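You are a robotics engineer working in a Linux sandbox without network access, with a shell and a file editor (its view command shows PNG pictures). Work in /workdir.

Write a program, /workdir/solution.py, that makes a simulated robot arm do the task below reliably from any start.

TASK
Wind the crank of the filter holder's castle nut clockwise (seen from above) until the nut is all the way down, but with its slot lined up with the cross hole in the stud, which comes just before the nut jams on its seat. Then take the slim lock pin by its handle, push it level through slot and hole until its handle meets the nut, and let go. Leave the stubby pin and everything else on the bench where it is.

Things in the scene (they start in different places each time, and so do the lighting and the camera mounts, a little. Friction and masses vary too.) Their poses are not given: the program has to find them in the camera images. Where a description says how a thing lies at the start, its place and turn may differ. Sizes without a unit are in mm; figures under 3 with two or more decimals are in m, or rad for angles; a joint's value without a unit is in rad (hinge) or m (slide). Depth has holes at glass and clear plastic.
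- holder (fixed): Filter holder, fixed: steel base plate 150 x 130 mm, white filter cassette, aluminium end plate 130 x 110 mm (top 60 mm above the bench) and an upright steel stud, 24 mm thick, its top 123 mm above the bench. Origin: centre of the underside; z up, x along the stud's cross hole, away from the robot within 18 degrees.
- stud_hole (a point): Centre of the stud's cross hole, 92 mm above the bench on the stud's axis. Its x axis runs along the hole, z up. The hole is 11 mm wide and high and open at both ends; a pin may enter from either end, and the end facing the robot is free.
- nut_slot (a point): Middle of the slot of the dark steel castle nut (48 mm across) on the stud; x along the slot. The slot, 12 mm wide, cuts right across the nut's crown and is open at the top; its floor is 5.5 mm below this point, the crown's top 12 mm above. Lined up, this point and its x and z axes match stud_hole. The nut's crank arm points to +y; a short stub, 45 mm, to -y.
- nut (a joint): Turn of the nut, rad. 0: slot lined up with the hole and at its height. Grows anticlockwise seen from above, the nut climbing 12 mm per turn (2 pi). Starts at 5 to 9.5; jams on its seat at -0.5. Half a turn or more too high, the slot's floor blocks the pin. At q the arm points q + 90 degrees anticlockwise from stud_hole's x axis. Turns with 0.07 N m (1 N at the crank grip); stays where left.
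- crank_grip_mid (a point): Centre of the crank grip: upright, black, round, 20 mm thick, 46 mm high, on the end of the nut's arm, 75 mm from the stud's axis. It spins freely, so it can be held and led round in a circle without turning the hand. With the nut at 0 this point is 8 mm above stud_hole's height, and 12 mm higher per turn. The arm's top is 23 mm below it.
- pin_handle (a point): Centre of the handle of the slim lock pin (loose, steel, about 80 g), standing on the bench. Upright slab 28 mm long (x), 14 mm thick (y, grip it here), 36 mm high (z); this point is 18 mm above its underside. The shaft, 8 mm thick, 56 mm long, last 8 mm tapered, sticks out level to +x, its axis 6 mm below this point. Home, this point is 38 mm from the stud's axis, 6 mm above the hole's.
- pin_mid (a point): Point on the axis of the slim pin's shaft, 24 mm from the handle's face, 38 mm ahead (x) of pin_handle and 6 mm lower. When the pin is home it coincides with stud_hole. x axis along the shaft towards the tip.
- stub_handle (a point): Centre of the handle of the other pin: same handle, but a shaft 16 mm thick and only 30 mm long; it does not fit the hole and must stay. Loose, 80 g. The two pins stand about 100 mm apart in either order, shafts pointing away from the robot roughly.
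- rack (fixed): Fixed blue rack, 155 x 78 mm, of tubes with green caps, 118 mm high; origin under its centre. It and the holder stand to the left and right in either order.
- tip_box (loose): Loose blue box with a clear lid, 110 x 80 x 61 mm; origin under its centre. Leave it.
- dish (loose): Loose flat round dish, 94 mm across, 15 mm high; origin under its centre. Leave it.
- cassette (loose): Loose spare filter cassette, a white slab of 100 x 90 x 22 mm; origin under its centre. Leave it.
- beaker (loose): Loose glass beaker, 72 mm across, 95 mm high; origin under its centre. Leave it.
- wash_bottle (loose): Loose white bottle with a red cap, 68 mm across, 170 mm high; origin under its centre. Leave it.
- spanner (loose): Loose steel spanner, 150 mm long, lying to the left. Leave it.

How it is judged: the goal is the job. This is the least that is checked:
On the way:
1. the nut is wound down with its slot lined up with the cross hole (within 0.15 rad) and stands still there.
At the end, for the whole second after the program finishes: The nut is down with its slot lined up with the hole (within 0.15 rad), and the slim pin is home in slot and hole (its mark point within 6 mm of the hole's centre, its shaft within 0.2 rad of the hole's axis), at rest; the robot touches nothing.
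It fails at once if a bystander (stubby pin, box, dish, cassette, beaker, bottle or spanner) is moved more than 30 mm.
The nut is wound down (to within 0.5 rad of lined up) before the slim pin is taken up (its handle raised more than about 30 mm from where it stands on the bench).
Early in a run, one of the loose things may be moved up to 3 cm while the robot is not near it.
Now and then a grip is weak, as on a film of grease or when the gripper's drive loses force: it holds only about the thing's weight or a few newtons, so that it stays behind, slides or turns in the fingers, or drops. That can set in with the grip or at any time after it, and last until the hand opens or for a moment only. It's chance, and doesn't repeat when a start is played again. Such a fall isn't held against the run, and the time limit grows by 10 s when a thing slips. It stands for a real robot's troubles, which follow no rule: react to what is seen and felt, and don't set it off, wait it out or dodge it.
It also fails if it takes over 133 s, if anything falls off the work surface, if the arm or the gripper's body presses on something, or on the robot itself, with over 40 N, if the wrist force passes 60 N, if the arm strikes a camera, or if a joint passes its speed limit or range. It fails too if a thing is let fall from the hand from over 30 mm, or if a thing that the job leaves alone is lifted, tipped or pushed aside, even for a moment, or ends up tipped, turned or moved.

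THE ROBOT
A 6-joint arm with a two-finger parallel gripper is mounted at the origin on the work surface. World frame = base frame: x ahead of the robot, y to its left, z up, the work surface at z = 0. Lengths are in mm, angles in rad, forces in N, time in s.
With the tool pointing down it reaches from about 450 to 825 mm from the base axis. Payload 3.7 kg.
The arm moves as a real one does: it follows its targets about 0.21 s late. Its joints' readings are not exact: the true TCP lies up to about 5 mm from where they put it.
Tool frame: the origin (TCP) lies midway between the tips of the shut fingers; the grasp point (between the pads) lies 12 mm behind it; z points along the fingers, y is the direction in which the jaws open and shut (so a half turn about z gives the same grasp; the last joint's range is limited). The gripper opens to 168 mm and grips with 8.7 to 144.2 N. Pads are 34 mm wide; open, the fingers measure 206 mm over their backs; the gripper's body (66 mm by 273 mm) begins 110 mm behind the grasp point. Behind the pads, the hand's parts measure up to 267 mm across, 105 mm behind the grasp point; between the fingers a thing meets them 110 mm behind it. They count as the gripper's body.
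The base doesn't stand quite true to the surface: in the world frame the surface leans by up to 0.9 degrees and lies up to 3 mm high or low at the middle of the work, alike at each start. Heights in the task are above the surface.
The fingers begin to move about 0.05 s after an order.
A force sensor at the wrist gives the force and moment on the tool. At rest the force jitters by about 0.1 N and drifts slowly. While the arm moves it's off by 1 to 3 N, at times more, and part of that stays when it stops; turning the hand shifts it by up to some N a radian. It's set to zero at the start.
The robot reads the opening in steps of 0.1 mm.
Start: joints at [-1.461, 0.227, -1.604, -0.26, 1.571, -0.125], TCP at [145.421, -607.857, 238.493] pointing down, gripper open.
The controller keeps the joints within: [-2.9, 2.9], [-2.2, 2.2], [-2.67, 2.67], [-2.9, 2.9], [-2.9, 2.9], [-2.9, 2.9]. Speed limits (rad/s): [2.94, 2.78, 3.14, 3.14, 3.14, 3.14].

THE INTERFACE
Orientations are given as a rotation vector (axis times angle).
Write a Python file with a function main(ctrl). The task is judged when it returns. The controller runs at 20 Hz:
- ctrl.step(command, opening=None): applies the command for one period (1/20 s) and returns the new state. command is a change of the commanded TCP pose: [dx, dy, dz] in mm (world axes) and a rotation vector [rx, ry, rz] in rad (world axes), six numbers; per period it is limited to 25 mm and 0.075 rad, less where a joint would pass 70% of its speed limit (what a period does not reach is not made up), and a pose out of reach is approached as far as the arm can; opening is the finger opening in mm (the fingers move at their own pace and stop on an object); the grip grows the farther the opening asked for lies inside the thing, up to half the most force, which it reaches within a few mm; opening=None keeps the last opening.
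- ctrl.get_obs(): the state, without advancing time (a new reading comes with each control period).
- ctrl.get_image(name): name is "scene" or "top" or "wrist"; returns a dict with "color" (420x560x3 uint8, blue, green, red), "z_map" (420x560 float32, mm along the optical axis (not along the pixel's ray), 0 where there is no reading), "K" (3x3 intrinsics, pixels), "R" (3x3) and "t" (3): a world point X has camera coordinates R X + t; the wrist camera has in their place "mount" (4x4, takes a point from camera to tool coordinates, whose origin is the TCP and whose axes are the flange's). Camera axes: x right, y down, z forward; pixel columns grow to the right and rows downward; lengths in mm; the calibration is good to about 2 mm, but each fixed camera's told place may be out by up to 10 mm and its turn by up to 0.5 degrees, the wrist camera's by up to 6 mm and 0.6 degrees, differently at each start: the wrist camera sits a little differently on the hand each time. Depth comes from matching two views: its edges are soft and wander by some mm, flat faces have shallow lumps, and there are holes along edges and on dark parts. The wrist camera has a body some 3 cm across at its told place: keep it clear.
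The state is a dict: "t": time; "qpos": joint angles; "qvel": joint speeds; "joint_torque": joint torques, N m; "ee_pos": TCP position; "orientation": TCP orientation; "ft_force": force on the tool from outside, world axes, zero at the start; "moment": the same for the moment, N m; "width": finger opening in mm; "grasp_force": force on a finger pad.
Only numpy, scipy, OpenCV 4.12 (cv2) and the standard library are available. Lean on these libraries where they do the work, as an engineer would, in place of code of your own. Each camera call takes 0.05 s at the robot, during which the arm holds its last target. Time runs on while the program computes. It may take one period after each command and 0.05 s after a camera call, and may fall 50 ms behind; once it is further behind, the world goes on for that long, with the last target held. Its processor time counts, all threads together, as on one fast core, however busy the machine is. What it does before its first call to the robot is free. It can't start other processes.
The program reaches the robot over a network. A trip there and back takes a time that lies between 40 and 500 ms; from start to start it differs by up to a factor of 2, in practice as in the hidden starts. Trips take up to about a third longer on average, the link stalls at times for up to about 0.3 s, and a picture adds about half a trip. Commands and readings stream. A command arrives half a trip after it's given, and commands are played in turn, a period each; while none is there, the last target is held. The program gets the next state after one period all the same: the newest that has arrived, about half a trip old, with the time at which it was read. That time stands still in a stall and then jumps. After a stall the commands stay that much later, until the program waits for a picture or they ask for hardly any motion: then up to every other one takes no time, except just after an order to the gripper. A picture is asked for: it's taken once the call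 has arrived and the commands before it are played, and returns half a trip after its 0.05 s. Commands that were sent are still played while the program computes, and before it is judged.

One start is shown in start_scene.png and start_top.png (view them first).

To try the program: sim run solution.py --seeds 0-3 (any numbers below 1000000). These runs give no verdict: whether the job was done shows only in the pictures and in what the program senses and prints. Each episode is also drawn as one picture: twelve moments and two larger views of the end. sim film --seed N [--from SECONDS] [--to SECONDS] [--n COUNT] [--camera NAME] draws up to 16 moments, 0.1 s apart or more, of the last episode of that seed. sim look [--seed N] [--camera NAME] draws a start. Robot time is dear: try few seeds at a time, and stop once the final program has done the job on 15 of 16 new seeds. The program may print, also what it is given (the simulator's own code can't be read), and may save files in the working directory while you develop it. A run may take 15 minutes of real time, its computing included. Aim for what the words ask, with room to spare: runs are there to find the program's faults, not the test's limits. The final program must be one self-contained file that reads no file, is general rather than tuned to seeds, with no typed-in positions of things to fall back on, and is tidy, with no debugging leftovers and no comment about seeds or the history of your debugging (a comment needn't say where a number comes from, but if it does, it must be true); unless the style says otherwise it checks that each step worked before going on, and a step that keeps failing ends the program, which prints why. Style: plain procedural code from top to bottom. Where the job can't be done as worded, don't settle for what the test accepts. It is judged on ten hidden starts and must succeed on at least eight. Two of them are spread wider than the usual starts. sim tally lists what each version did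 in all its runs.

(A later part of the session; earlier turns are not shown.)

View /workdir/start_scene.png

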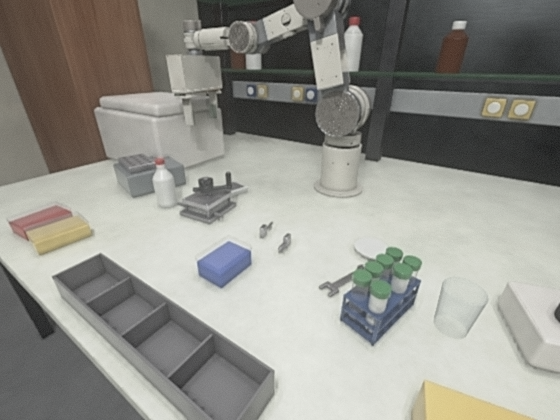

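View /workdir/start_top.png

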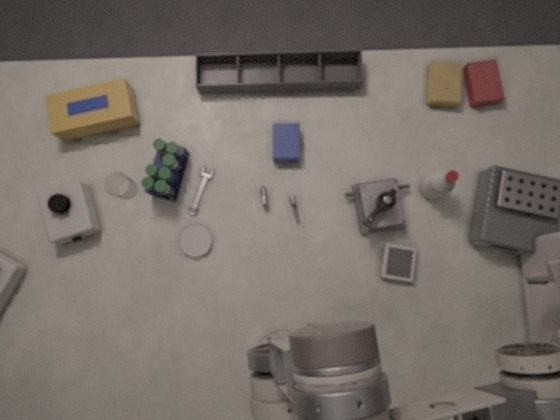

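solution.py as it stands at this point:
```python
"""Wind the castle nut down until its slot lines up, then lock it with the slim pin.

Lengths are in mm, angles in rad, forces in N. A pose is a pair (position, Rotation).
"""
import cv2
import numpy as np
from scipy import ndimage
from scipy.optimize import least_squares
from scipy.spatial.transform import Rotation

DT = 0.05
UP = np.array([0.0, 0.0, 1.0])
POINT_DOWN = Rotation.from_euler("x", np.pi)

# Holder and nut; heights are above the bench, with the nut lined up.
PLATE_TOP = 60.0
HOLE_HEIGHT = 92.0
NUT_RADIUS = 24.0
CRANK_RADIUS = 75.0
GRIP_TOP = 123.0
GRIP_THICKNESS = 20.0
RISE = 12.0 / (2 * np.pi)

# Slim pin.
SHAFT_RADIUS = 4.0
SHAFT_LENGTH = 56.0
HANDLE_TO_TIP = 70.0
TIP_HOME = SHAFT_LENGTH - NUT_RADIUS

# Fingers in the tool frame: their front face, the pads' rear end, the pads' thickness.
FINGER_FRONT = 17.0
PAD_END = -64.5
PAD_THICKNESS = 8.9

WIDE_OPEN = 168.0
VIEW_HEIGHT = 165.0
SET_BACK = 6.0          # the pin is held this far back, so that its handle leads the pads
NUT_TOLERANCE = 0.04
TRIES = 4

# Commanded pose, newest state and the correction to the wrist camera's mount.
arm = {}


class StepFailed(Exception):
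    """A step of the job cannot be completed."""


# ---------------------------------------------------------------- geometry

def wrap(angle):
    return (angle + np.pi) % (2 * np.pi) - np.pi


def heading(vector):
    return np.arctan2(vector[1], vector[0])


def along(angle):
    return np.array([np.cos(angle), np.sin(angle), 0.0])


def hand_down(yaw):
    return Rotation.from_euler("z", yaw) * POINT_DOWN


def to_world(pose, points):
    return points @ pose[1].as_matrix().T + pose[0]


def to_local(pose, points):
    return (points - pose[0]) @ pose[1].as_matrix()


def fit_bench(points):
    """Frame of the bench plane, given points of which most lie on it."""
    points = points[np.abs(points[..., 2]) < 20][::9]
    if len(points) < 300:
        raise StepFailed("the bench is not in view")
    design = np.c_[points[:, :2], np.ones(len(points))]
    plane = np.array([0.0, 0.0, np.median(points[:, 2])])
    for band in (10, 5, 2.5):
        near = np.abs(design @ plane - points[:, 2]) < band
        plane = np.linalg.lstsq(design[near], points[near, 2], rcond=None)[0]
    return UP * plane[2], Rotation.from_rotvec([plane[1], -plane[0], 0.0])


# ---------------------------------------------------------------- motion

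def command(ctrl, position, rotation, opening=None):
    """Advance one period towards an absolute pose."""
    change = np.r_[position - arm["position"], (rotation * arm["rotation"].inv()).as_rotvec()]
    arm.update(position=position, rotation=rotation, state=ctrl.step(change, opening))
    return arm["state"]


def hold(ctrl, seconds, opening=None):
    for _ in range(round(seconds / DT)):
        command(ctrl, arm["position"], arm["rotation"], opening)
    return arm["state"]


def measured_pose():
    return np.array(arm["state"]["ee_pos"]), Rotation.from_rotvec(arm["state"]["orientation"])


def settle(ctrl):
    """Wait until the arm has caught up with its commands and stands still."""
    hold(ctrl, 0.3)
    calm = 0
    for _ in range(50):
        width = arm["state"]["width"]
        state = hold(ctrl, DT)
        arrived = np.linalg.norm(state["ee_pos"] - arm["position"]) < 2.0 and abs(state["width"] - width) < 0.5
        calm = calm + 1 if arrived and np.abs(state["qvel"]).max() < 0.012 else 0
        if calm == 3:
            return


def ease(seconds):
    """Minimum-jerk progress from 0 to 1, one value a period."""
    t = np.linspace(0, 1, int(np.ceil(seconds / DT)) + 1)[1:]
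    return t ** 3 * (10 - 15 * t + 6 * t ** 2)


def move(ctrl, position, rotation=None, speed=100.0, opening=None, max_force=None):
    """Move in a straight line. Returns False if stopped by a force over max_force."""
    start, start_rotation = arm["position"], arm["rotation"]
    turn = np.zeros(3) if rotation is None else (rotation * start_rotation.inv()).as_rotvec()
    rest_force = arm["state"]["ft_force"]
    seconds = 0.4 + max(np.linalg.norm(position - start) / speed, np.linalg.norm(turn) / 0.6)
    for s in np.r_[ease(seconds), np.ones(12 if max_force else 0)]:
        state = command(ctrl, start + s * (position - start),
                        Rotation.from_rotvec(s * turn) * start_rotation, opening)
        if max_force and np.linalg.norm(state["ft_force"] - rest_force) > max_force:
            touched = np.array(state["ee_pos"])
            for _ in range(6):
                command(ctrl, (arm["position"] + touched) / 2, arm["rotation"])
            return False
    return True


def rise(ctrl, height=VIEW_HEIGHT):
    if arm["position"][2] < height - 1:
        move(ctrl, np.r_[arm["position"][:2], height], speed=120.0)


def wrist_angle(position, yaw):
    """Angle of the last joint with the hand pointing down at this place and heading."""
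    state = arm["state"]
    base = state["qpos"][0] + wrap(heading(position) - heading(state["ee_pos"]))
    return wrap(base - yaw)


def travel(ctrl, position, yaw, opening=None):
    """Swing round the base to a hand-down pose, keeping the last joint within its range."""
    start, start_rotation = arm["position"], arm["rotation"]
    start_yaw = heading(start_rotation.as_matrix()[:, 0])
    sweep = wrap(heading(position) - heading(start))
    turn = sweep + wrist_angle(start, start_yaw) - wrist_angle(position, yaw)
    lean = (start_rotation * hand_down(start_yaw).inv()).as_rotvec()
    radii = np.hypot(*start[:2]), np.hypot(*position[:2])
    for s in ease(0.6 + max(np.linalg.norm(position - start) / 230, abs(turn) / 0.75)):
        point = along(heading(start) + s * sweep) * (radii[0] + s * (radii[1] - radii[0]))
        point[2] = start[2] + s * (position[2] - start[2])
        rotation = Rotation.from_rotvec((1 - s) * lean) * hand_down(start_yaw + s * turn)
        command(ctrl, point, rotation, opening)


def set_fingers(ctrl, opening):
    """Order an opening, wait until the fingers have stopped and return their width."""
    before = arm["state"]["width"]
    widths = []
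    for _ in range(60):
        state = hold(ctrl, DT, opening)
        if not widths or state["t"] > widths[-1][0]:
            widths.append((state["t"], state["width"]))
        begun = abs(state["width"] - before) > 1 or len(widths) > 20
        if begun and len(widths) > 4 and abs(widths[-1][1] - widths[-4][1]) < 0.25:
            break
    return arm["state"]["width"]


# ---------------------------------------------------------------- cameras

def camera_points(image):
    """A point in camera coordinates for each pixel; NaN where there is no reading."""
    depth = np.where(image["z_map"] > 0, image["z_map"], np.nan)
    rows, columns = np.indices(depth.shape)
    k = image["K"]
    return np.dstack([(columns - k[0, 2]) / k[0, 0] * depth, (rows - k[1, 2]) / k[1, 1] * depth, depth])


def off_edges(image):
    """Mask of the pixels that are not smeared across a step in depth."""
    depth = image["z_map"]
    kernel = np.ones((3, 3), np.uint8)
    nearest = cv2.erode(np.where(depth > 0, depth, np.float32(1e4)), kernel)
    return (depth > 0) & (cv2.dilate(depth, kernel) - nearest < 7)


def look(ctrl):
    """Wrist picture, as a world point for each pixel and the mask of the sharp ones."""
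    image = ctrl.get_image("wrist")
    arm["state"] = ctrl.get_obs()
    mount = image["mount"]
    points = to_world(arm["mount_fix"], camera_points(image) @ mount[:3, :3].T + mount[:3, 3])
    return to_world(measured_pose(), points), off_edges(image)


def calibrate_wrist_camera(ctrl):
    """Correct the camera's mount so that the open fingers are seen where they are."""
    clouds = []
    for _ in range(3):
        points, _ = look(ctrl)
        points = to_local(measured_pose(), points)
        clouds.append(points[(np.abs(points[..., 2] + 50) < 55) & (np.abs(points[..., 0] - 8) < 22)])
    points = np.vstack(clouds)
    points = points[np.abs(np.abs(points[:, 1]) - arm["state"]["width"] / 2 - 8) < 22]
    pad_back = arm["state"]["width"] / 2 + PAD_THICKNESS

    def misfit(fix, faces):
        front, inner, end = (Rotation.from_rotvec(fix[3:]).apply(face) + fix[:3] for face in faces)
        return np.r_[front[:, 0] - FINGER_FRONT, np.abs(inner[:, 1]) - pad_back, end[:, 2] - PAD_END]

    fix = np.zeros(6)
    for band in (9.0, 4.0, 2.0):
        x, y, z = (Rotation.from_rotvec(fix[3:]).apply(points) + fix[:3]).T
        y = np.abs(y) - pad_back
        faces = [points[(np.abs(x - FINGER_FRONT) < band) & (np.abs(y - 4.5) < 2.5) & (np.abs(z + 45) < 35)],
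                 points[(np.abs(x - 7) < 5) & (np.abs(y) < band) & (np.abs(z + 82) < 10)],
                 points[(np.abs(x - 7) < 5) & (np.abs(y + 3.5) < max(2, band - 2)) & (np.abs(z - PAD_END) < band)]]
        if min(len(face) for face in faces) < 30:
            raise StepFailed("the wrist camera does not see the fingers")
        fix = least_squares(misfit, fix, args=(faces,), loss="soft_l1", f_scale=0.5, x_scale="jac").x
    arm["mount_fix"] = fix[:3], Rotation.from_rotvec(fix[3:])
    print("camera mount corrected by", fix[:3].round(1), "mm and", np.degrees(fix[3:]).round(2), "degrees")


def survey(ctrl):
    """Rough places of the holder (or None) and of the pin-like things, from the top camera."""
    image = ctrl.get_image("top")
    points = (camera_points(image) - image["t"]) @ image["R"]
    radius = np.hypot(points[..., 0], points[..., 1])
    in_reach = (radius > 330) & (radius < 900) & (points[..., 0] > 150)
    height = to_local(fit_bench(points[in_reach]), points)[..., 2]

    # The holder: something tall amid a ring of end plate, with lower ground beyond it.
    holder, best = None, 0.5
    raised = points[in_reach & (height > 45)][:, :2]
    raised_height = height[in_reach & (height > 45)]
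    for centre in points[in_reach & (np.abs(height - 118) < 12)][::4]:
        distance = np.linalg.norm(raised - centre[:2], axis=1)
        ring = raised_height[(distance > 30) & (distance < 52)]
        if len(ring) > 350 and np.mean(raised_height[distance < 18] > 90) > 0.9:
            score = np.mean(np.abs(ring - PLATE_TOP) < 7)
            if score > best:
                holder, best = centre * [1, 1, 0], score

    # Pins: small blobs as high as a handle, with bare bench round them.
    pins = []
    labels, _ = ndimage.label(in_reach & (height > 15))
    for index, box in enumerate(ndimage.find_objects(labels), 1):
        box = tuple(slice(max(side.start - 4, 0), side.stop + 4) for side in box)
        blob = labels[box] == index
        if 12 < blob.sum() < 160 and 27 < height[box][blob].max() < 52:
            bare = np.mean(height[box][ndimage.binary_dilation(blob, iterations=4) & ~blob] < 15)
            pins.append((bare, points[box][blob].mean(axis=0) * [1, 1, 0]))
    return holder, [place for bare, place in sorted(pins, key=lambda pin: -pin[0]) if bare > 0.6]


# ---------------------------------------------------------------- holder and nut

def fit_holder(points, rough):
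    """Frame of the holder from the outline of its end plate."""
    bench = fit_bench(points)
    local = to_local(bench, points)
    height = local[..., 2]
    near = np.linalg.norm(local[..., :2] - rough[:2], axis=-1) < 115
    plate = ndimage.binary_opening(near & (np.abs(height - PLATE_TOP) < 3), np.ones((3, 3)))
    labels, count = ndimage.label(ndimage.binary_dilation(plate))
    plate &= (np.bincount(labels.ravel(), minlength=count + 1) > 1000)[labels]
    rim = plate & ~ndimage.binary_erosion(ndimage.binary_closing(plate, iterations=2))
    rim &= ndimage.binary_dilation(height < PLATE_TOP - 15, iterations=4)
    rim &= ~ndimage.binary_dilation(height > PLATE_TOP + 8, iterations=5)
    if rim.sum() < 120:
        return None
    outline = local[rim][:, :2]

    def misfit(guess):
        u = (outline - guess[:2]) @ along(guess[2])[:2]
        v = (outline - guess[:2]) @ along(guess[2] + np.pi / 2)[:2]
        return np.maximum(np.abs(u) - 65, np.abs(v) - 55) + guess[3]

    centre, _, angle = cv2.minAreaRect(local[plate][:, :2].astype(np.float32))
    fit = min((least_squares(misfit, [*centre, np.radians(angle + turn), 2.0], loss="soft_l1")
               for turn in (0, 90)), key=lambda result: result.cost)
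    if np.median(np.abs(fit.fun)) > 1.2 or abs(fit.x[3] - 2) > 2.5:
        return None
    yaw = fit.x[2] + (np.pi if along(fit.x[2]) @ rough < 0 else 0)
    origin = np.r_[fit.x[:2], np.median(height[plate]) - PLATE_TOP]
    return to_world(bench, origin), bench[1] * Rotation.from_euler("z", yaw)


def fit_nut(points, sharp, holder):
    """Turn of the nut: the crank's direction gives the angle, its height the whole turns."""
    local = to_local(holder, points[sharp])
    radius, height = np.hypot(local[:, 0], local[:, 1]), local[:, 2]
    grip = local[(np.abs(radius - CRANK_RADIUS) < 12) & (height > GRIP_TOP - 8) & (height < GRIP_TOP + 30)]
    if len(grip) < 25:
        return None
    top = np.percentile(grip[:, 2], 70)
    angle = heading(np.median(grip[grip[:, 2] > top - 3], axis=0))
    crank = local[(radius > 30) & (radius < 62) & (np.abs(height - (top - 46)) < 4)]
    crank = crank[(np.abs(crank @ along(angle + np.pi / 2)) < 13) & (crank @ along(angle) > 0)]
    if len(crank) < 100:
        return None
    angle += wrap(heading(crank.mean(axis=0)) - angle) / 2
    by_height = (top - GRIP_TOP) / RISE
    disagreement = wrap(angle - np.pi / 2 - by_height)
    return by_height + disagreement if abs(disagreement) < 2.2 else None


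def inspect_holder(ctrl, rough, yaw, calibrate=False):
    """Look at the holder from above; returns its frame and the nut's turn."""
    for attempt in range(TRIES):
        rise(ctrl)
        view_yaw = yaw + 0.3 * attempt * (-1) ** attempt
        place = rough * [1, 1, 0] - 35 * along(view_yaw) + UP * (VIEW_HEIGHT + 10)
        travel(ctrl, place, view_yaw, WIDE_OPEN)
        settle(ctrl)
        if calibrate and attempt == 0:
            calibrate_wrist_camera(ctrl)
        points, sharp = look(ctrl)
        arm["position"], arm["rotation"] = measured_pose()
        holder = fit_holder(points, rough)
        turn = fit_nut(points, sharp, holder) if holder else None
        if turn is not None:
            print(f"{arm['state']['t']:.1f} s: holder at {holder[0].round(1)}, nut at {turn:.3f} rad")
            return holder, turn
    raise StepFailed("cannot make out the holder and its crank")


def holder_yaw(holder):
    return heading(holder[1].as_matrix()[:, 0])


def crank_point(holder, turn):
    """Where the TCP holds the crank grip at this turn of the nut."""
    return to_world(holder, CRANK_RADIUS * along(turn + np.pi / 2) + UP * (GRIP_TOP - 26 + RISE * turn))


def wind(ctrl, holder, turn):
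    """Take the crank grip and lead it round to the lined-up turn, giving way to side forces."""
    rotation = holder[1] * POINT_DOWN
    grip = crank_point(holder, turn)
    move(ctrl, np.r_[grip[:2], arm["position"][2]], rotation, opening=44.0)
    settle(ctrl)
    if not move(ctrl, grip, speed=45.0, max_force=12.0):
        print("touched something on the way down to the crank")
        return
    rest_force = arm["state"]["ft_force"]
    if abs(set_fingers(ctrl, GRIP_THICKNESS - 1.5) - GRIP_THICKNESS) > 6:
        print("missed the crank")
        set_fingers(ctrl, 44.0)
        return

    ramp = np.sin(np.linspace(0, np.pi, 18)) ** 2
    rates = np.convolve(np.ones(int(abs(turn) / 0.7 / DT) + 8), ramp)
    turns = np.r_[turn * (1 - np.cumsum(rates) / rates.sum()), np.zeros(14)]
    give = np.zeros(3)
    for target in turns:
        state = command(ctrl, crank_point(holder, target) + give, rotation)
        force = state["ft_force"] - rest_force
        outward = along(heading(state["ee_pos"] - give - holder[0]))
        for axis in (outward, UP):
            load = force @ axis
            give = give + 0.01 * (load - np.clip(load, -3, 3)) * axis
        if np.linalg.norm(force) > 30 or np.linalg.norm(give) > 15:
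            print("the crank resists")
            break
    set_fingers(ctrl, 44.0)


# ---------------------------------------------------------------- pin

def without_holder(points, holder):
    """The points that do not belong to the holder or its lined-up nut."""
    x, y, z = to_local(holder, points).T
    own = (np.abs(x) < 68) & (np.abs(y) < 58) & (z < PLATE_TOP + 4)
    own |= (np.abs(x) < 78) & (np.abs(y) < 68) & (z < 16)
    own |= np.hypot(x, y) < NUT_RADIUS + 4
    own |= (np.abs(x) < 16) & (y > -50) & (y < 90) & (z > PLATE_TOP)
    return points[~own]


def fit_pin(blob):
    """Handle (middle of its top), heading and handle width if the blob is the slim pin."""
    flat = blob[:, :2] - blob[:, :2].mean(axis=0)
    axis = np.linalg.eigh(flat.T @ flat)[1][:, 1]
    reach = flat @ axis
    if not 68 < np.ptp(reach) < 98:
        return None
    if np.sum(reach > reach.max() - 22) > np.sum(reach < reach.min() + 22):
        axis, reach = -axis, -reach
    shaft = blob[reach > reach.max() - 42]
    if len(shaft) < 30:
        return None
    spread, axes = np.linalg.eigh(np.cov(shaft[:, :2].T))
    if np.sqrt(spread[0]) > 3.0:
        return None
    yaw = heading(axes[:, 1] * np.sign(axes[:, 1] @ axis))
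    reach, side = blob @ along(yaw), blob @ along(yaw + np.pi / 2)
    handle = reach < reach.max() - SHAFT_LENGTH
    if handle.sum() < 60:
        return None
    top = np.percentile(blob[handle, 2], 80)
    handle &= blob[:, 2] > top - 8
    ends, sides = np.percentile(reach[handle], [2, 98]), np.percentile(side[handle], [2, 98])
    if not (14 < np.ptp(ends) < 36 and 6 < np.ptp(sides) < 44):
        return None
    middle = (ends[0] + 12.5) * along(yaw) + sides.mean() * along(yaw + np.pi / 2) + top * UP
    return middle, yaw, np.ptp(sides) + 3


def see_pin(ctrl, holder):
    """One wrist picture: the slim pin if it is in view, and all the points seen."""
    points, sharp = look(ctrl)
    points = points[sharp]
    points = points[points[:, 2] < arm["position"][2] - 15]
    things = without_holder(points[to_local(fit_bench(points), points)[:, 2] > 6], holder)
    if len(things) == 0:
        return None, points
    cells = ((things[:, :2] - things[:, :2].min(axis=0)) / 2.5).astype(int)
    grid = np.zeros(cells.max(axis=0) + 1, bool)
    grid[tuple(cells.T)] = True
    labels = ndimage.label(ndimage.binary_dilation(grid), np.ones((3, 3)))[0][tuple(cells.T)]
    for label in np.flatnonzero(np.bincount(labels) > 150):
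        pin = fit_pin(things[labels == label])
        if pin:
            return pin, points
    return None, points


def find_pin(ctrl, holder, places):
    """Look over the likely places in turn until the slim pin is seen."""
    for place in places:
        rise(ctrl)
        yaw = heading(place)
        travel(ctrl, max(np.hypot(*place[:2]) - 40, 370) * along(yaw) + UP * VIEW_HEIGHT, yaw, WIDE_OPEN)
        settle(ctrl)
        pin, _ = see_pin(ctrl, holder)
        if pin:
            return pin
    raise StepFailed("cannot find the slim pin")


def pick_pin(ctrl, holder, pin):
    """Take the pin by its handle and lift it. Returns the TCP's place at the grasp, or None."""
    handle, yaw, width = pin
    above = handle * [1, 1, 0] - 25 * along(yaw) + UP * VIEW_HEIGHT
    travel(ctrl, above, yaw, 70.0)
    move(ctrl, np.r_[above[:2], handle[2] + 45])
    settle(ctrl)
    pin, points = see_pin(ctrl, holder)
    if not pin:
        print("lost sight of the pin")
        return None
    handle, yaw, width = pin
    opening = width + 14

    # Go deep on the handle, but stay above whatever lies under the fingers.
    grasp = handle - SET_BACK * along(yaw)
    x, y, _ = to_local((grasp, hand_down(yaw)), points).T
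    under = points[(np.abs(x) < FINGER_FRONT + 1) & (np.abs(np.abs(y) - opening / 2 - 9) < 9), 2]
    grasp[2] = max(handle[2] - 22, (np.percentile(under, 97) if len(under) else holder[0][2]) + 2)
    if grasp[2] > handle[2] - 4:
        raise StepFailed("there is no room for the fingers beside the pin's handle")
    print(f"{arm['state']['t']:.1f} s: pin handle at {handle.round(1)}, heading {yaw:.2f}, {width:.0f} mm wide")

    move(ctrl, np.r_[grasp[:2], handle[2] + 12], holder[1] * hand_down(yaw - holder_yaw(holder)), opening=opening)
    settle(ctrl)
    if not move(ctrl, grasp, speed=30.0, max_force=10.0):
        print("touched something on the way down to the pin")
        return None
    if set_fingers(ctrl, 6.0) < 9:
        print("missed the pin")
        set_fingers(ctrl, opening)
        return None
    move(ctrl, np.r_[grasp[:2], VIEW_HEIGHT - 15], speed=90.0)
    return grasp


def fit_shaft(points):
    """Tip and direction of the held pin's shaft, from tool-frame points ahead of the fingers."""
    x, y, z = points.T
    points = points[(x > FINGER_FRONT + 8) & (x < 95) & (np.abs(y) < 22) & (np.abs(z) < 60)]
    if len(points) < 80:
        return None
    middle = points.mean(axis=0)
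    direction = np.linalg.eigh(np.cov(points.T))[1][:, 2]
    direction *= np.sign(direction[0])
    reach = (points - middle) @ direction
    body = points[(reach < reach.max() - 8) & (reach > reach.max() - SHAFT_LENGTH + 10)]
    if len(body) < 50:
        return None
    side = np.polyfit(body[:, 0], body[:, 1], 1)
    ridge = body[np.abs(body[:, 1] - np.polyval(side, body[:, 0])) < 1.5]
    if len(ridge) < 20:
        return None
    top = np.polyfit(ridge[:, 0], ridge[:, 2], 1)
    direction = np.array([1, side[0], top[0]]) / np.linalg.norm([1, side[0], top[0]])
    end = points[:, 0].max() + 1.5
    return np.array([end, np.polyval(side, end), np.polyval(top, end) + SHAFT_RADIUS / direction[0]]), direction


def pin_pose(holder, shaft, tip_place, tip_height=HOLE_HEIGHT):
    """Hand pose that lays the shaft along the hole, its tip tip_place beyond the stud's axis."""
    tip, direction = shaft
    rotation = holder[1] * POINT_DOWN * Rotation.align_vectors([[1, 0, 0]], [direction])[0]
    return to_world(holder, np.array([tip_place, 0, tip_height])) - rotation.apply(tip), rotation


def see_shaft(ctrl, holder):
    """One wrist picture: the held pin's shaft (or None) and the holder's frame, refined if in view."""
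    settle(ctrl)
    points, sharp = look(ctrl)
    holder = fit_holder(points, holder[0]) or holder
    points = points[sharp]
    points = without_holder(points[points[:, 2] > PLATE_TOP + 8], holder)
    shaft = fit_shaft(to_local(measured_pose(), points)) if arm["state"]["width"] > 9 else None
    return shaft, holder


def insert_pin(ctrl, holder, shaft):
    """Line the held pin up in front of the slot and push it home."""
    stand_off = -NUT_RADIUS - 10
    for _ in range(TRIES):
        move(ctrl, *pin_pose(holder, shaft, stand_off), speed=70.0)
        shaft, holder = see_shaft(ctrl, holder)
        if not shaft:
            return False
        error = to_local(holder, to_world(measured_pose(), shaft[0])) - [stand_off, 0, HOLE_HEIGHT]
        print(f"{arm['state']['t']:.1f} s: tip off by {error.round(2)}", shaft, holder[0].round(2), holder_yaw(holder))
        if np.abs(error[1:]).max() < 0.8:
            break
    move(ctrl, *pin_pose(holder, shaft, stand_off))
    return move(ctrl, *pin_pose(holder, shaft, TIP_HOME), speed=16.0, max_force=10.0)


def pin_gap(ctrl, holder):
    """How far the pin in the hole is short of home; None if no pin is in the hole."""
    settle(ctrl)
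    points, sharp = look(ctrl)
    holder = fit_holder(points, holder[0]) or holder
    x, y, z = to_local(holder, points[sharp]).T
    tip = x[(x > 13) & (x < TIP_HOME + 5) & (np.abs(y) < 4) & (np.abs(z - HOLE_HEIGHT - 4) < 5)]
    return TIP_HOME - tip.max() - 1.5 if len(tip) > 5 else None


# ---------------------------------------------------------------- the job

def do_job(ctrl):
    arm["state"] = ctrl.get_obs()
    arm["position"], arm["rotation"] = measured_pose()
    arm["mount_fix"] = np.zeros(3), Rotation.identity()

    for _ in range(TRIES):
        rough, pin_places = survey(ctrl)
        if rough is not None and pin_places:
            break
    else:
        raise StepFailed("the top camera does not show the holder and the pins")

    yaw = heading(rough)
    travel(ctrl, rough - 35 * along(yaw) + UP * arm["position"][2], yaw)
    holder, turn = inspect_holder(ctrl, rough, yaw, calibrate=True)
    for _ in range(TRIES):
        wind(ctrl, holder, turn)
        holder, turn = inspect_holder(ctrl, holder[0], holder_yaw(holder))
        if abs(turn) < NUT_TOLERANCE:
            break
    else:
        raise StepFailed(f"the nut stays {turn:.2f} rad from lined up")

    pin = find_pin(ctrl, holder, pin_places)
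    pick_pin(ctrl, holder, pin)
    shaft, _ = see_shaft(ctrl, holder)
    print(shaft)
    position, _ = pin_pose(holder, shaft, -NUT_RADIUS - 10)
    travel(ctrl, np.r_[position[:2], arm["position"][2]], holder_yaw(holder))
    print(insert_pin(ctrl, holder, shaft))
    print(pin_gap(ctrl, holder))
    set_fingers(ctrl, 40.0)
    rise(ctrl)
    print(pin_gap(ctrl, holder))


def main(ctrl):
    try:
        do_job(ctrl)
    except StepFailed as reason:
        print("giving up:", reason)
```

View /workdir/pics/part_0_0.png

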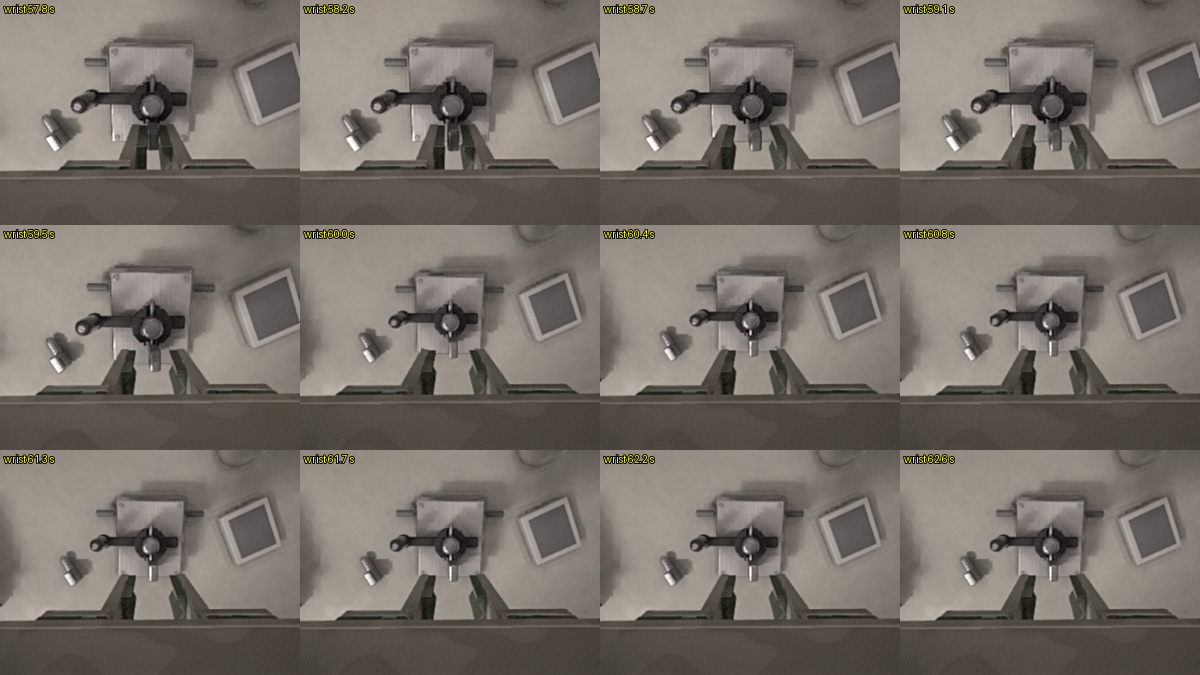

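```bash
cd /workdir; for s in 4 5 6 7 8 9 10 11 12 13 14 15; do sim look --seed $s --camera top; done | awk '{print $2}' > l.txt; python3 -c "
import cv2,numpy as np
im=[cv2.resize(cv2.imread(f.strip())[95:290,130:480],None,fx=1.6,fy=1.6,interpolation=cv2.INTER_CUBIC) for f in open('l.txt')]
for k,i in enumerate(im): cv2.putText(i,str(k+4),(5,25),0,.8,(0,255,255),2)
cv2.imwrite('v.png',np.vstack([np.hstack(im[i:i+3]) for i in range(0,12,3)]))"
```

View /workdir/v.png

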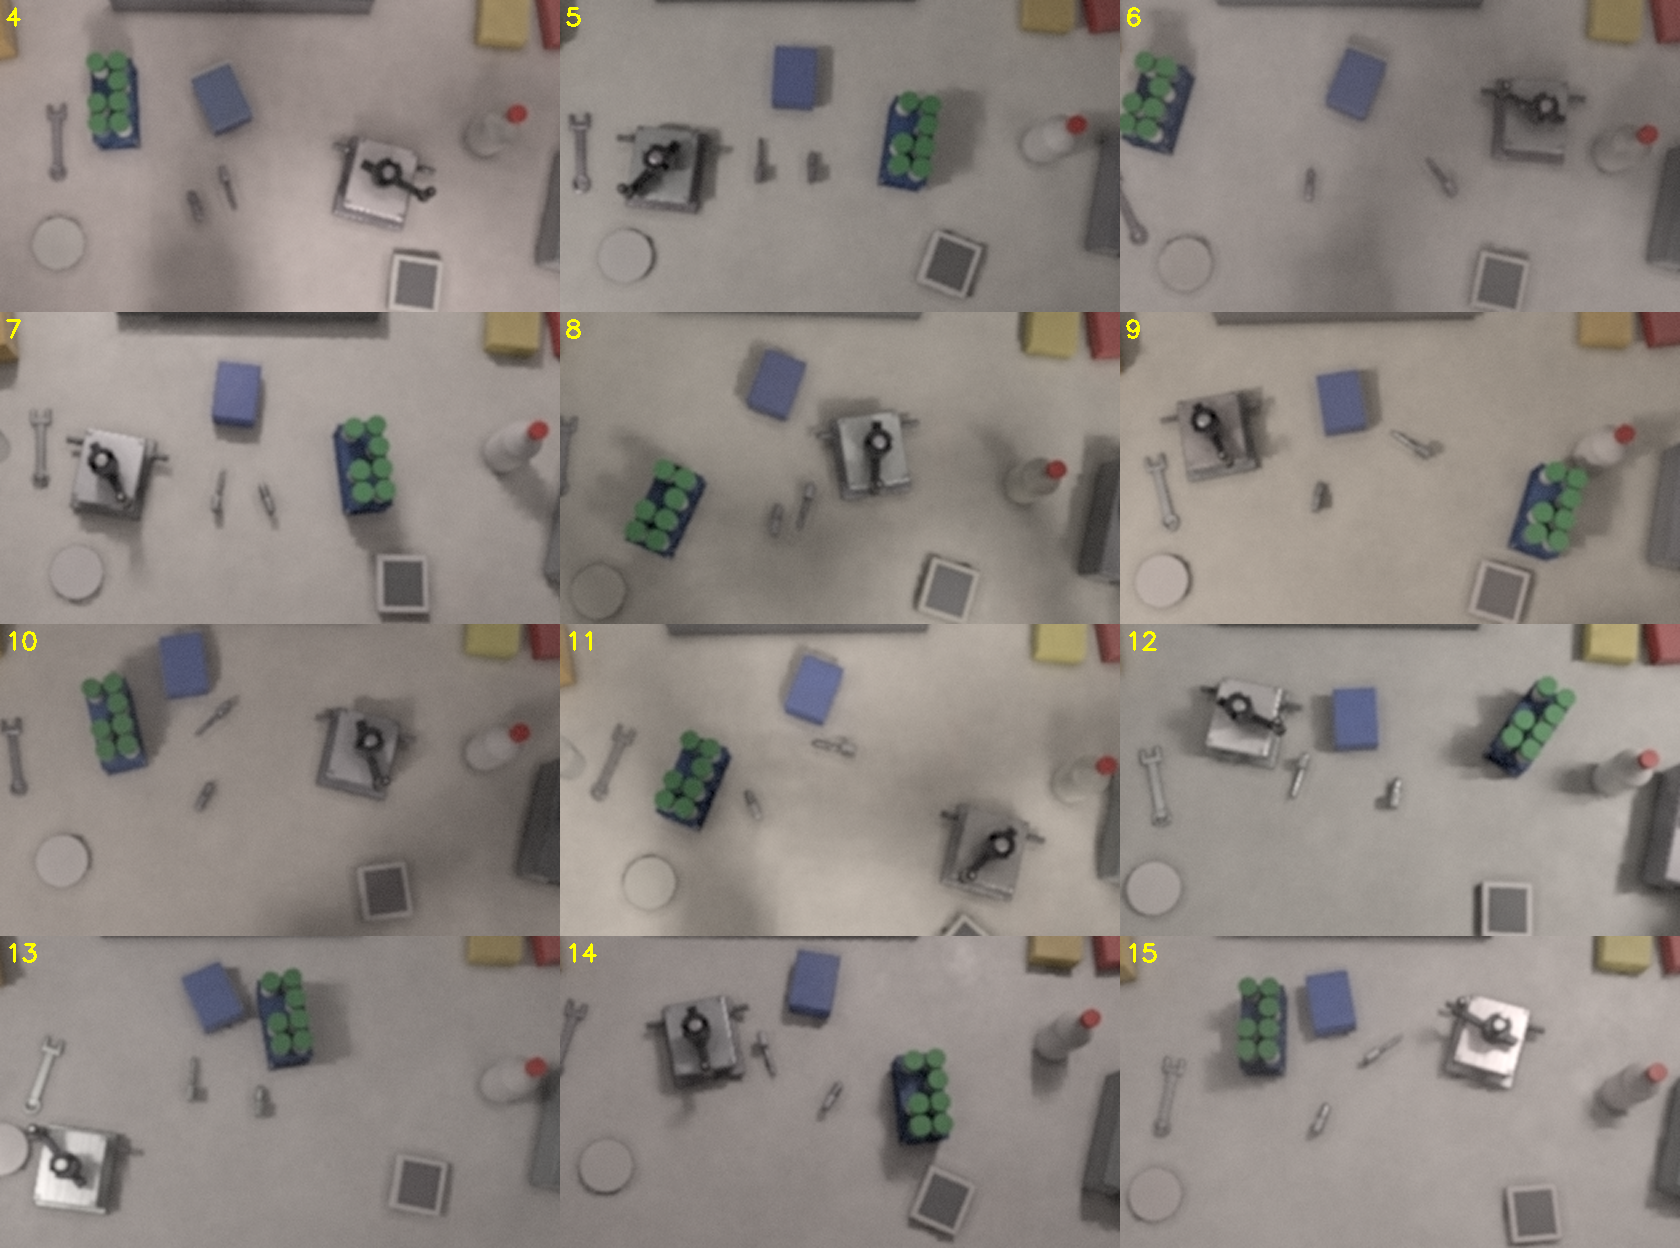

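```bash
cd /workdir; python3 - <<'E'
s=open('solution.py').read()
def rep(a,b):
    global s
    assert s.count(a)==1,(a,s.count(a))
    s=s.replace(a,b)
rep('''HANDLE_TO_TIP = 70.0
''','''HANDLE_LENGTH = 28.0
''')
rep('''WIDE_OPEN = 168.0
VIEW_HEIGHT = 165.0
SET_BACK = 6.0          # the pin is held this far back, so that its handle leads the pads
NUT_TOLERANCE = 0.04
''','''BODY_START = 117.0      # from the TCP back to the wide parts of the hand

# Arm.
SHOULDER_OFFSET = 78.0  # the TCP lies this far to the left of the first joint's direction
WRIST_LIMIT = 2.86
WIDE_OPEN = 168.0
EMPTY_HAND = 9.0        # fingers closer than this hold no pin

VIEW_HEIGHT = 190.0     # fingertips clear of everything on the bench
CARRY_HEIGHT = 150.0    # a held pin clear of holder and rack
SET_BACK = 6.0          # the pin is held this far back, so that its handle leads the pads
STAND_OFF = -34.0       # the tip's place on the hole's axis before the push
NUT_TOLERANCE = 0.04
PIN_TOLERANCE = 4.0
''')
rep("PAD_THICKNESS = 8.9\n\nBODY","PAD_THICKNESS = 8.9\nBODY")
rep('''def holder_yaw(holder):
    return heading(holder[1].as_matrix()[:, 0])


''','')
rep('''def to_world(''','''def yaw_of(rotation):
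    return heading(rotation.as_matrix()[:, 0])


def to_world(''')
a=s.index('def move(');b=s.index('def travel(')
s=s[:a]+'''def move(ctrl, position, rotation=None, speed=100.0, opening=None, max_force=None):
    """Move in a straight line. Returns False if stopped by a force over max_force."""
    start, start_rotation = arm["position"], arm["rotation"]
    turn = np.zeros(3) if rotation is None else (rotation * start_rotation.inv()).as_rotvec()
    rest_force = arm["state"]["ft_force"]
    seconds = 0.4 + max(np.linalg.norm(position - start) / speed, np.linalg.norm(turn) / 0.6)
    for s in np.r_[ease(seconds), np.ones(12 if max_force else 0)]:
        state = command(ctrl, start + s * (position - start),
                        Rotation.from_rotvec(s * turn) * start_rotation, opening)
        if max_force and np.linalg.norm(state["ft_force"] - rest_force) > max_force:
            for point in np.linspace(arm["position"], state["ee_pos"], 5)[1:]:
                command(ctrl, point, arm["rotation"])
            return False
    return True


def rise(ctrl, height):
    if arm["position"][2] < height - 1:
        move(ctrl, np.r_[arm["position"][:2], height], speed=120.0)


def wrist_angle(position, yaw):
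    """Angle of the last joint with the hand pointing down at this place and heading."""
    return wrap(heading(position) - np.arcsin(SHOULDER_OFFSET / np.hypot(*position[:2])) - yaw)


def reachable_yaw(position, yaw, wrist_near=0.0):
    """The heading nearest to yaw that the last joint allows, coming from the angle wrist_near."""
    wanted = wrist_near + wrap(wrist_angle(position, yaw) - wrist_near)
    return yaw + wanted - np.clip(wanted, -WRIST_LIMIT, WRIST_LIMIT)


'''+s[b:]
rep("heading(start_rotation.as_matrix()[:, 0])","yaw_of(start_rotation)")
rep('''    turn = sweep + wrist_angle(start, start_yaw) - wrist_angle(position, yaw)
''','''    turn = sweep + wrist_angle(start, start_yaw) - wrist_angle(position, yaw)
    turn += wrap(yaw - start_yaw - turn)
''')
rep('''    return arm["state"]["width"]


# ---''','''    return arm["state"]["width"]


def ease_grip(ctrl, squeeze):
    """Lighten a firm grip by ordering an opening only just inside the thing held."""
    hold(ctrl, 0.2, arm["state"]["width"] - squeeze)


def holding():
    return arm["state"]["width"] > EMPTY_HAND


# ---''')
rep('''    """Wrist picture, as a world point for each pixel and the mask of the sharp ones."""
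    image = ctrl.get_image("wrist")
    arm["state"] = ctrl.get_obs()
''','''    """Wrist picture from the arm at rest: a world point for each pixel, and which are sharp."""
    image = ctrl.get_image("wrist")
    arm["state"] = ctrl.get_obs()
    arm["position"], arm["rotation"] = measured_pose()
''')
rep('''        rise(ctrl)
        view_yaw''','''        rise(ctrl, VIEW_HEIGHT)
        view_yaw''')
rep('''        place = rough * [1, 1, 0] - 35 * along(view_yaw) + UP * (VIEW_HEIGHT + 10)
        travel(ctrl, place, view_yaw, WIDE_OPEN)
''','''        travel(ctrl, rough * [1, 1, 0] - 35 * along(view_yaw) + UP * VIEW_HEIGHT, view_yaw, WIDE_OPEN)
''')
rep('''        arm["position"], arm["rotation"] = measured_pose()
        holder = fit''','''        holder = fit''')
rep('''            print(f"{arm['state']['t']:.1f} s: holder at {holder[0].round(1)}, nut at {turn:.3f} rad")''','''            report(f"holder at {holder[0].round(1)}, nut at {turn:.3f} rad")''')
rep('''    print("camera mount corrected by", fix[:3].round(1), "mm and", np.degrees(fix[3:]).round(2), "degrees")''','''    report(f"wrist camera corrected by {fix[:3].round(1)} mm")''')
rep('''# ---------------------------------------------------------------- geometry''','''def report(text):
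    print(f"{arm['state']['t']:5.1f} s  {text}")


# ---------------------------------------------------------------- geometry''')
a=s.index('def wind(')
s=s[:a]+'''def wind(ctrl, holder, turn):
    """Take the crank grip and lead it round to the lined-up turn, giving way to side forces."""
    rotation = holder[1] * POINT_DOWN
    grip = crank_point(holder, turn)
    opening = GRIP_THICKNESS + 24
    move(ctrl, np.r_[grip[:2], arm["position"][2]], rotation, opening=opening)
    settle(ctrl)
    if not move(ctrl, grip, speed=45.0, max_force=12.0):
        report("touched something on the way down to the crank")
        return
    rest_force = arm["state"]["ft_force"]
    if abs(set_fingers(ctrl, GRIP_THICKNESS - 1.5) - GRIP_THICKNESS) > 4 or arm["state"]["grasp_force"] < 1:
        report("missed the crank")
        set_fingers(ctrl, opening)
        return

    ramp = np.sin(np.linspace(0, np.pi, 18)) ** 2
    rates = np.convolve(np.ones(int(abs(turn) / 0.7 / DT) + 8), ramp)
    give = np.zeros(3)
    slack = 0
    for target in np.r_[turn * (1 - np.cumsum(rates) / rates.sum()), np.zeros(14)]:
        state = command(ctrl, crank_point(holder, target) + give, rotation)
        force = state["ft_force"] - rest_force
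        for axis in (along(heading(state["ee_pos"] - give - holder[0])), UP):
            load = force @ axis
            give = give + 0.015 * (load - np.clip(load, -3, 3)) * axis
        slack = slack + 1 if state["grasp_force"] < 0.5 else 0
        if slack > 4 or np.linalg.norm(force) > 22 or np.linalg.norm(give) > 12:
            report("the crank has slipped" if slack > 4 else "the crank resists")
            break
    set_fingers(ctrl, opening)


# ---------------------------------------------------------------- finding and taking the pin

def without_holder(points, holder):
    """The points that do not belong to the holder or its lined-up nut."""
    x, y, z = to_local(holder, points).T
    own = (np.abs(x) < 68) & (np.abs(y) < 58) & (z < PLATE_TOP + 4)
    own |= (np.abs(x) < 78) & (np.abs(y) < 68) & (z < 16)
    own |= np.hypot(x, y) < NUT_RADIUS + 5
    own |= (np.abs(x) < 16) & (y > -50) & (y < 90) & (z > PLATE_TOP)
    return points[~own]


def fit_pin(blob):
    """Handle (middle of its top), heading and handle width if the blob is the slim pin."""
    flat = blob[:, :2] - blob[:, :2].mean(axis=0)
    axis = np.linalg.eigh(flat.T @ flat)[1][:, 1]
    reach = flat @ axis
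    if not 68 < np.ptp(reach) < 98:
        return None
    if np.sum(reach > reach.max() - 22) > np.sum(reach < reach.min() + 22):
        axis, reach = -axis, -reach
    shaft = blob[reach > reach.max() - 42]
    if len(shaft) < 30:
        return None
    spread, axes = np.linalg.eigh(np.cov(shaft.T))
    if np.sqrt(spread[1]) > 3.0:
        return None
    yaw = heading(axes[:, 2] * np.sign(axes[:2, 2] @ axis))
    reach, side = blob @ along(yaw), blob @ along(yaw + np.pi / 2)
    handle = reach < reach.min() + HANDLE_LENGTH - 2
    if handle.sum() < 60:
        return None
    top = np.percentile(blob[handle, 2], 80)
    handle &= blob[:, 2] > top - 8
    ends, sides = np.percentile(reach[handle], [2, 98]), np.percentile(side[handle], [2, 98])
    if not (np.ptp(ends) > 14 and 7 < np.ptp(sides) < 44):
        return None
    middle = (ends[0] + 12.5) * along(yaw) + sides.mean() * along(yaw + np.pi / 2) + top * UP
    return middle, yaw, max(np.ptp(sides) + 3, 14.0)


def see_pin(ctrl, holder):
    """One wrist picture: the slim pin if it is in view, and all the points seen below the hand."""
    settle(ctrl)
    points, sharp = look(ctrl)
    points = points[sharp]
    points = points[points[:, 2] < arm["position"][2] - 12]
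    things = without_holder(points[to_local(fit_bench(points), points)[:, 2] > 7], holder)
    for cell in (6.0, 4.0, 2.0) if len(things) else ():
        cells = ((things[:, :2] - things[:, :2].min(axis=0)) / cell).astype(int)
        grid = np.zeros(cells.max(axis=0) + 1, bool)
        grid[tuple(cells.T)] = True
        labels = ndimage.label(grid, np.ones((3, 3)))[0][tuple(cells.T)]
        sizes = np.bincount(labels)
        for label in np.flatnonzero((sizes > 150) & (sizes < 4000)):
            pin = fit_pin(things[labels == label])
            if pin:
                return pin, points
    return None, points


def find_pin(ctrl, holder, places):
    """Look over the likely places in turn, then nearer and farther, until the slim pin is seen."""
    views = [(place, 0) for place in places] + [(places[0], -110), (places[0], 110)]
    for place, shift in views:
        rise(ctrl, VIEW_HEIGHT)
        yaw = heading(place)
        radius = np.clip(np.hypot(*place[:2]) - 40 + shift, 340, 780)
        travel(ctrl, radius * along(yaw) + UP * VIEW_HEIGHT, yaw, WIDE_OPEN)
        pin, _ = see_pin(ctrl, holder)
        if pin:
            return pin
    raise StepFailed("cannot find the slim pin")


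def lowest_grasp(points, holder, grasp, yaw, opening):
    """Lowest TCP height at which fingers and hand stay clear of what is beneath them."""
    x, y, _ = np.abs(to_local((grasp, hand_down(yaw)), points).T)
    under_fingers = points[(x < FINGER_FRONT + 1) & (np.abs(y - opening / 2 - 9) < 9), 2]
    under_body = points[(x < 38) & (y < 142), 2]
    lowest = np.percentile(under_fingers, 97) + 2 if len(under_fingers) else holder[0][2] + 4
    if len(under_body):
        lowest = max(lowest, under_body.max() + 2 - BODY_START)
    for post in to_world(holder, np.array([[0, 0, GRIP_TOP], [0, CRANK_RADIUS, GRIP_TOP]])):
        x, y, _ = np.abs(to_local((grasp, hand_down(yaw)), post))
        if x < 50 and y < 154:
            lowest = max(lowest, post[2] + 3 - BODY_START)
    return lowest


def pick_pin(ctrl, holder, pin):
    """Take the pin by its handle and lift it. Returns the hand's pose at the grasp, or None."""
    handle, pin_yaw, _ = pin
    above = handle * [1, 1, 0] - SET_BACK * along(pin_yaw) + UP * CARRY_HEIGHT
    travel(ctrl, above, reachable_yaw(above, pin_yaw), 60.0)
    pin, points = see_pin(ctrl, holder)
    if not pin:
        report("lost sight of the pin")
        return None
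    handle, pin_yaw, width = pin

    # Where the last joint falls short of the pin's heading, the closing jaws turn the pin.
    yaw = reachable_yaw(above, pin_yaw, arm["state"]["qpos"][5])
    opening = width + HANDLE_LENGTH * abs(np.sin(yaw - pin_yaw)) + 10
    grasp = handle - SET_BACK * along(yaw)
    grasp[2] = max(handle[2] - 20, lowest_grasp(points, holder, grasp, yaw, opening))
    report(f"pin handle at {handle.round(1)}, {width:.0f} mm wide, {yaw - pin_yaw:.2f} rad from the hand's heading")
    if grasp[2] > handle[2] - 3:
        report("no room for the hand at the pin's handle")
        return None

    rotation = holder[1] * hand_down(yaw - yaw_of(holder[1]))
    move(ctrl, np.r_[grasp[:2], arm["position"][2]], rotation, opening=opening)
    move(ctrl, np.r_[grasp[:2], handle[2] + 15])
    settle(ctrl)
    if not move(ctrl, grasp, speed=25.0, max_force=10.0):
        report("touched something on the way down to the pin")
        return None
    if set_fingers(ctrl, 4.0) < EMPTY_HAND:
        report("missed the pin")
        return None
    move(ctrl, np.r_[grasp[:2], CARRY_HEIGHT], speed=90.0)
    return grasp, rotation


def put_pin_down(ctrl, grasp_pose):
    """Set the held pin down where it was taken; a drooping pin pivots level in the light grip."""
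    grasp, rotation = grasp_pose
    ahead = grasp + rotation.apply([35.0, 0.0, -75.0])
    rise(ctrl, CARRY_HEIGHT)
    travel(ctrl, np.r_[ahead[:2], CARRY_HEIGHT], reachable_yaw(ahead, yaw_of(rotation)))
    move(ctrl, ahead, rotation)
    ease_grip(ctrl, 0.0)
    settle(ctrl)
    move(ctrl, grasp, speed=25.0, max_force=15.0)
    if holding():
        set_fingers(ctrl, arm["state"]["width"] + 12)


# ---------------------------------------------------------------- inserting the pin

def fit_shaft(points):
    """Tip and direction of the shaft in the tool frame; None unless the pin sits well in the hand."""
    x, y, z = points.T
    points = points[(x > FINGER_FRONT + 12) & (x < 95) & (np.abs(y) < 16) & (np.abs(z) < 30)]
    if len(points) < 80:
        return None
    end = points[:, 0].max() + 1.5
    body = points[(points[:, 0] < end - 8) & (points[:, 0] > end - SHAFT_LENGTH + 8)]
    if len(body) < 50 or body[:, 1].std() > 3:
        return None
    side = body[:, 1].mean()
    ridge = body[np.abs(body[:, 1] - side) < 1.5]
    if len(ridge) < 20:
        return None
    slope, top = np.polyfit(ridge[:, 0] - end, ridge[:, 2], 1)
    if abs(slope) > 0.15 or end < SHAFT_LENGTH + FINGER_FRONT - 4:
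        return None
    return np.array([end, side, top + SHAFT_RADIUS]), np.array([1, 0, slope]) / np.hypot(1, slope)


def see_shaft(ctrl, holder):
    """One wrist picture: the held pin's shaft (or None) and the holder's frame, refined if in view."""
    settle(ctrl)
    points, sharp = look(ctrl)
    holder = fit_holder(points, holder[0]) or holder
    points = without_holder(points[sharp], holder)
    shaft = fit_shaft(to_local(measured_pose(), points)) if holding() else None
    if not shaft:
        report("the pin has shifted in the fingers" if holding() else "the pin is gone from the fingers")
    return shaft, holder


def pin_pose(holder, shaft, tip_place):
    """Hand pose that lays the shaft along the hole, its tip tip_place beyond the stud's axis."""
    tip, direction = shaft
    rotation = holder[1] * POINT_DOWN * Rotation.align_vectors([[1, 0, 0]], [direction])[0]
    return to_world(holder, np.array([tip_place, 0, HOLE_HEIGHT])) - rotation.apply(tip), rotation


def line_up_pin(ctrl, holder, shaft):
    """Bring the tip in front of the slot, going by pictures that show both. None if that fails."""
    for _ in range(TRIES):
        if not move(ctrl, *pin_pose(holder, shaft, STAND_OFF), speed=50.0, max_force=12.0):
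            report("touched something in front of the slot")
            return None
        shaft, holder = see_shaft(ctrl, holder)
        if not shaft:
            return None
        error = to_local(holder, to_world(measured_pose(), shaft[0])) - [STAND_OFF, 0, HOLE_HEIGHT]
        if np.abs(error[1:]).max() < 1.2:
            move(ctrl, *pin_pose(holder, shaft, STAND_OFF))
            return shaft, holder
    report("the pin does not keep still in the fingers")
    return None


def pin_gap(ctrl, holder):
    """How far the pin is short of home, from a wrist picture; None if it is not in the hole."""
    settle(ctrl)
    points, sharp = look(ctrl)
    holder = fit_holder(points, holder[0]) or holder
    x, y, z = to_local(holder, points[sharp]).T
    in_slot = (np.abs(y) < 3.5) & (np.abs(z - HOLE_HEIGHT - 4) < 6)
    tip = x[in_slot & (x > 14) & (x < TIP_HOME + 4)]
    if len(tip) > 8:
        return TIP_HOME - tip.max() - 2
    rear = x[(np.abs(y) < 10) & (np.abs(z - HOLE_HEIGHT - 8) < 20) & (x > -100) & (x < -NUT_RADIUS - 5)]
    if np.sum(in_slot & (x > -NUT_RADIUS) & (x < -14)) > 8 and len(rear) > 30:
        gap = -np.percentile(rear, 1) - NUT_RADIUS - HANDLE_LENGTH
        return gap if gap < 38 else None
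    return None


def insert_pin(ctrl, holder):
    """Carry the lifted pin to the nut and push it in until its handle meets the nut."""
    shaft, _ = see_shaft(ctrl, holder)
    if not shaft:
        return False
    position, _ = pin_pose(holder, shaft, STAND_OFF)
    travel(ctrl, np.r_[position[:2], CARRY_HEIGHT], yaw_of(holder[1]))
    shaft, holder = see_shaft(ctrl, holder)
    if not shaft:
        return False
    ease_grip(ctrl, 0.2)    # a blocked pin then slides in the fingers before the wrist is overloaded
    for _ in range(2):
        lined_up = line_up_pin(ctrl, holder, shaft)
        if not lined_up:
            return False
        shaft, holder = lined_up
        met = False
        if move(ctrl, *pin_pose(holder, shaft, TIP_HOME - 3), speed=15.0, max_force=8.0):
            met = not move(ctrl, *pin_pose(holder, shaft, TIP_HOME + 4), speed=3.5, max_force=3.0)
        gap = pin_gap(ctrl, holder)
        if gap is not None and (gap < 15 or not holding()):
            report(f"pin pushed in, {'contact felt' if met else 'no contact felt'}, seen {gap:.1f} mm from home")
            return True
        report("the pin did not go in")
        if not holding():
            return False
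        move(ctrl, *pin_pose(holder, shaft, STAND_OFF), speed=40.0)
        settle(ctrl)
    return False


def press_pin_home(ctrl, holder, gap):
    """Push the handle of a pin that stands out of the hole with the shut fingers."""
    rotation = holder[1] * POINT_DOWN
    home = -NUT_RADIUS - HANDLE_LENGTH - FINGER_FRONT
    behind = to_world(holder, np.array([home - gap - 12, 0, HOLE_HEIGHT - 12]))
    move(ctrl, np.r_[behind[:2], arm["position"][2]], rotation, opening=0.0)
    move(ctrl, behind, speed=50.0, max_force=10.0)
    move(ctrl, to_world(holder, np.array([home + 3, 0, HOLE_HEIGHT - 12])), speed=6.0, max_force=6.0)
    move(ctrl, arm["position"] - rotation.apply([8.0, 0.0, 0.0]), speed=30.0)


def withdraw_and_check(ctrl, holder):
    """Lift the hand off and look from above. Returns the pin's gap, None if it is not in the hole."""
    rise(ctrl, CARRY_HEIGHT)
    move(ctrl, to_world(holder, np.array([-60.0, 0.0, CARRY_HEIGHT - 10])), opening=60.0)
    return pin_gap(ctrl, holder)


# ---------------------------------------------------------------- the job

def do_job(ctrl):
    arm["state"] = ctrl.get_obs()
    arm["position"], arm["rotation"] = measured_pose()
    arm["mount_fix"] = np.zeros(3), Rotation.identity()

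    # 1. Find the holder and the pins roughly, then measure holder and nut from close by.
    for _ in range(TRIES):
        rough, pin_places = survey(ctrl)
        if rough is not None and pin_places:
            break
    else:
        raise StepFailed("the top camera does not show the holder and the pins")
    yaw = heading(rough)
    travel(ctrl, rough - 35 * along(yaw) + UP * arm["position"][2], yaw)
    holder, turn = inspect_holder(ctrl, rough, yaw, calibrate=True)

    # 2. Wind the nut down until it is seen to be lined up.
    for _ in range(TRIES + 1):
        wind(ctrl, holder, turn)
        holder, turn = inspect_holder(ctrl, holder[0], yaw_of(holder[1]))
        if abs(turn) < NUT_TOLERANCE:
            break
    else:
        raise StepFailed(f"the nut stays {turn:.2f} rad from lined up")

    # 3. Take the slim pin, push it in and let go; fetch it again if it slips.
    places, bench_pose = pin_places, None
    for _ in range(TRIES):
        pin = find_pin(ctrl, holder, places)
        grasp_pose = pick_pin(ctrl, holder, pin)
        places = [pin[0]]
        if not grasp_pose:
            continue
        if bench_pose is None or grasp_pose[0][2] < PLATE_TOP / 2:
            bench_pose = grasp_pose
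        if insert_pin(ctrl, holder):
            set_fingers(ctrl, arm["state"]["width"] + 26)
            gap = withdraw_and_check(ctrl, holder)
            if gap is not None:
                break
            report("the pin has fallen out of the hole")
        elif holding():
            put_pin_down(ctrl, bench_pose)
        places = [(arm["position"] + pin[0]) / 2, arm["position"], pin[0]]
    else:
        raise StepFailed("cannot get the slim pin into the hole")

    # 4. Make sure that it is home.
    for _ in range(TRIES):
        if gap is None or gap < PIN_TOLERANCE:
            break
        report(f"the pin stands out {gap:.1f} mm")
        press_pin_home(ctrl, holder, gap)
        gap = withdraw_and_check(ctrl, holder)
    if gap is None or gap >= PIN_TOLERANCE:
        raise StepFailed("the pin does not stay home")
    report(f"done: the pin rests {gap:.1f} mm from home")


def main(ctrl):
    try:
        do_job(ctrl)
    except StepFailed as reason:
        report(f"giving up: {reason}")
'''
open('solution.py','w').write(s)
E
cat solution.py rec.py > dev.py; sim run dev.py --seeds 4,12
```

```text
seed 4: ran (71.54 s, 0.79 s of it while the program computed)
  peaks (forces smoothed over 0.04 s; joint_speed as a share of its limit): {'wrist_N': 19.25, 'joint_speed': 0.47}
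  printed:
      6.4 s  wrist camera corrected by [ 0.1  0.7 -5.8] mm
      6.9 s  holder at [ 485.7 -257.2    2.4], nut at 9.188 rad
     31.8 s  holder at [ 485.8 -257.3    2.3], nut at -0.009 rad
     40.6 s  pin handle at [512.7  16.7  36.9], 14 mm wide, 0.00 rad from the hand's heading
     66.5 s  pin pushed in, contact felt, seen -0.4 mm from home
     70.0 s  done: the pin rests 2.2 mm from home
    /workdir/data/r_210202.pkl
seed 12: ran (77.74 s, 0.72 s of it while the program computed)
  peaks (forces smoothed over 0.04 s; joint_speed as a share of its limit): {'wrist_N': 29.21, 'joint_speed': 0.41}
  printed:
      9.0 s  wrist camera corrected by [-0.8  1.2  3. ] mm
      9.7 s  holder at [ 6.288e+02  1.859e+02 -3.000e-01], nut at 9.183 rad
     35.1 s  holder at [ 6.286e+02  1.852e+02 -3.000e-01], nut at -0.012 rad
     44.4 s  pin handle at [539.5  89.2  36.9], 14 mm wide, 0.00 rad from the hand's heading
     72.2 s  pin pushed in, contact felt, seen -0.5 mm from home
     76.1 s  done: the pin rests 1.3 mm from home
    /workdir/data/r_210241.pkl
seed 4 drawn, picture: /workdir/pics/film_9_4.png
seed 12 drawn, picture: /workdir/pics/film_9_12.png
2 run
```

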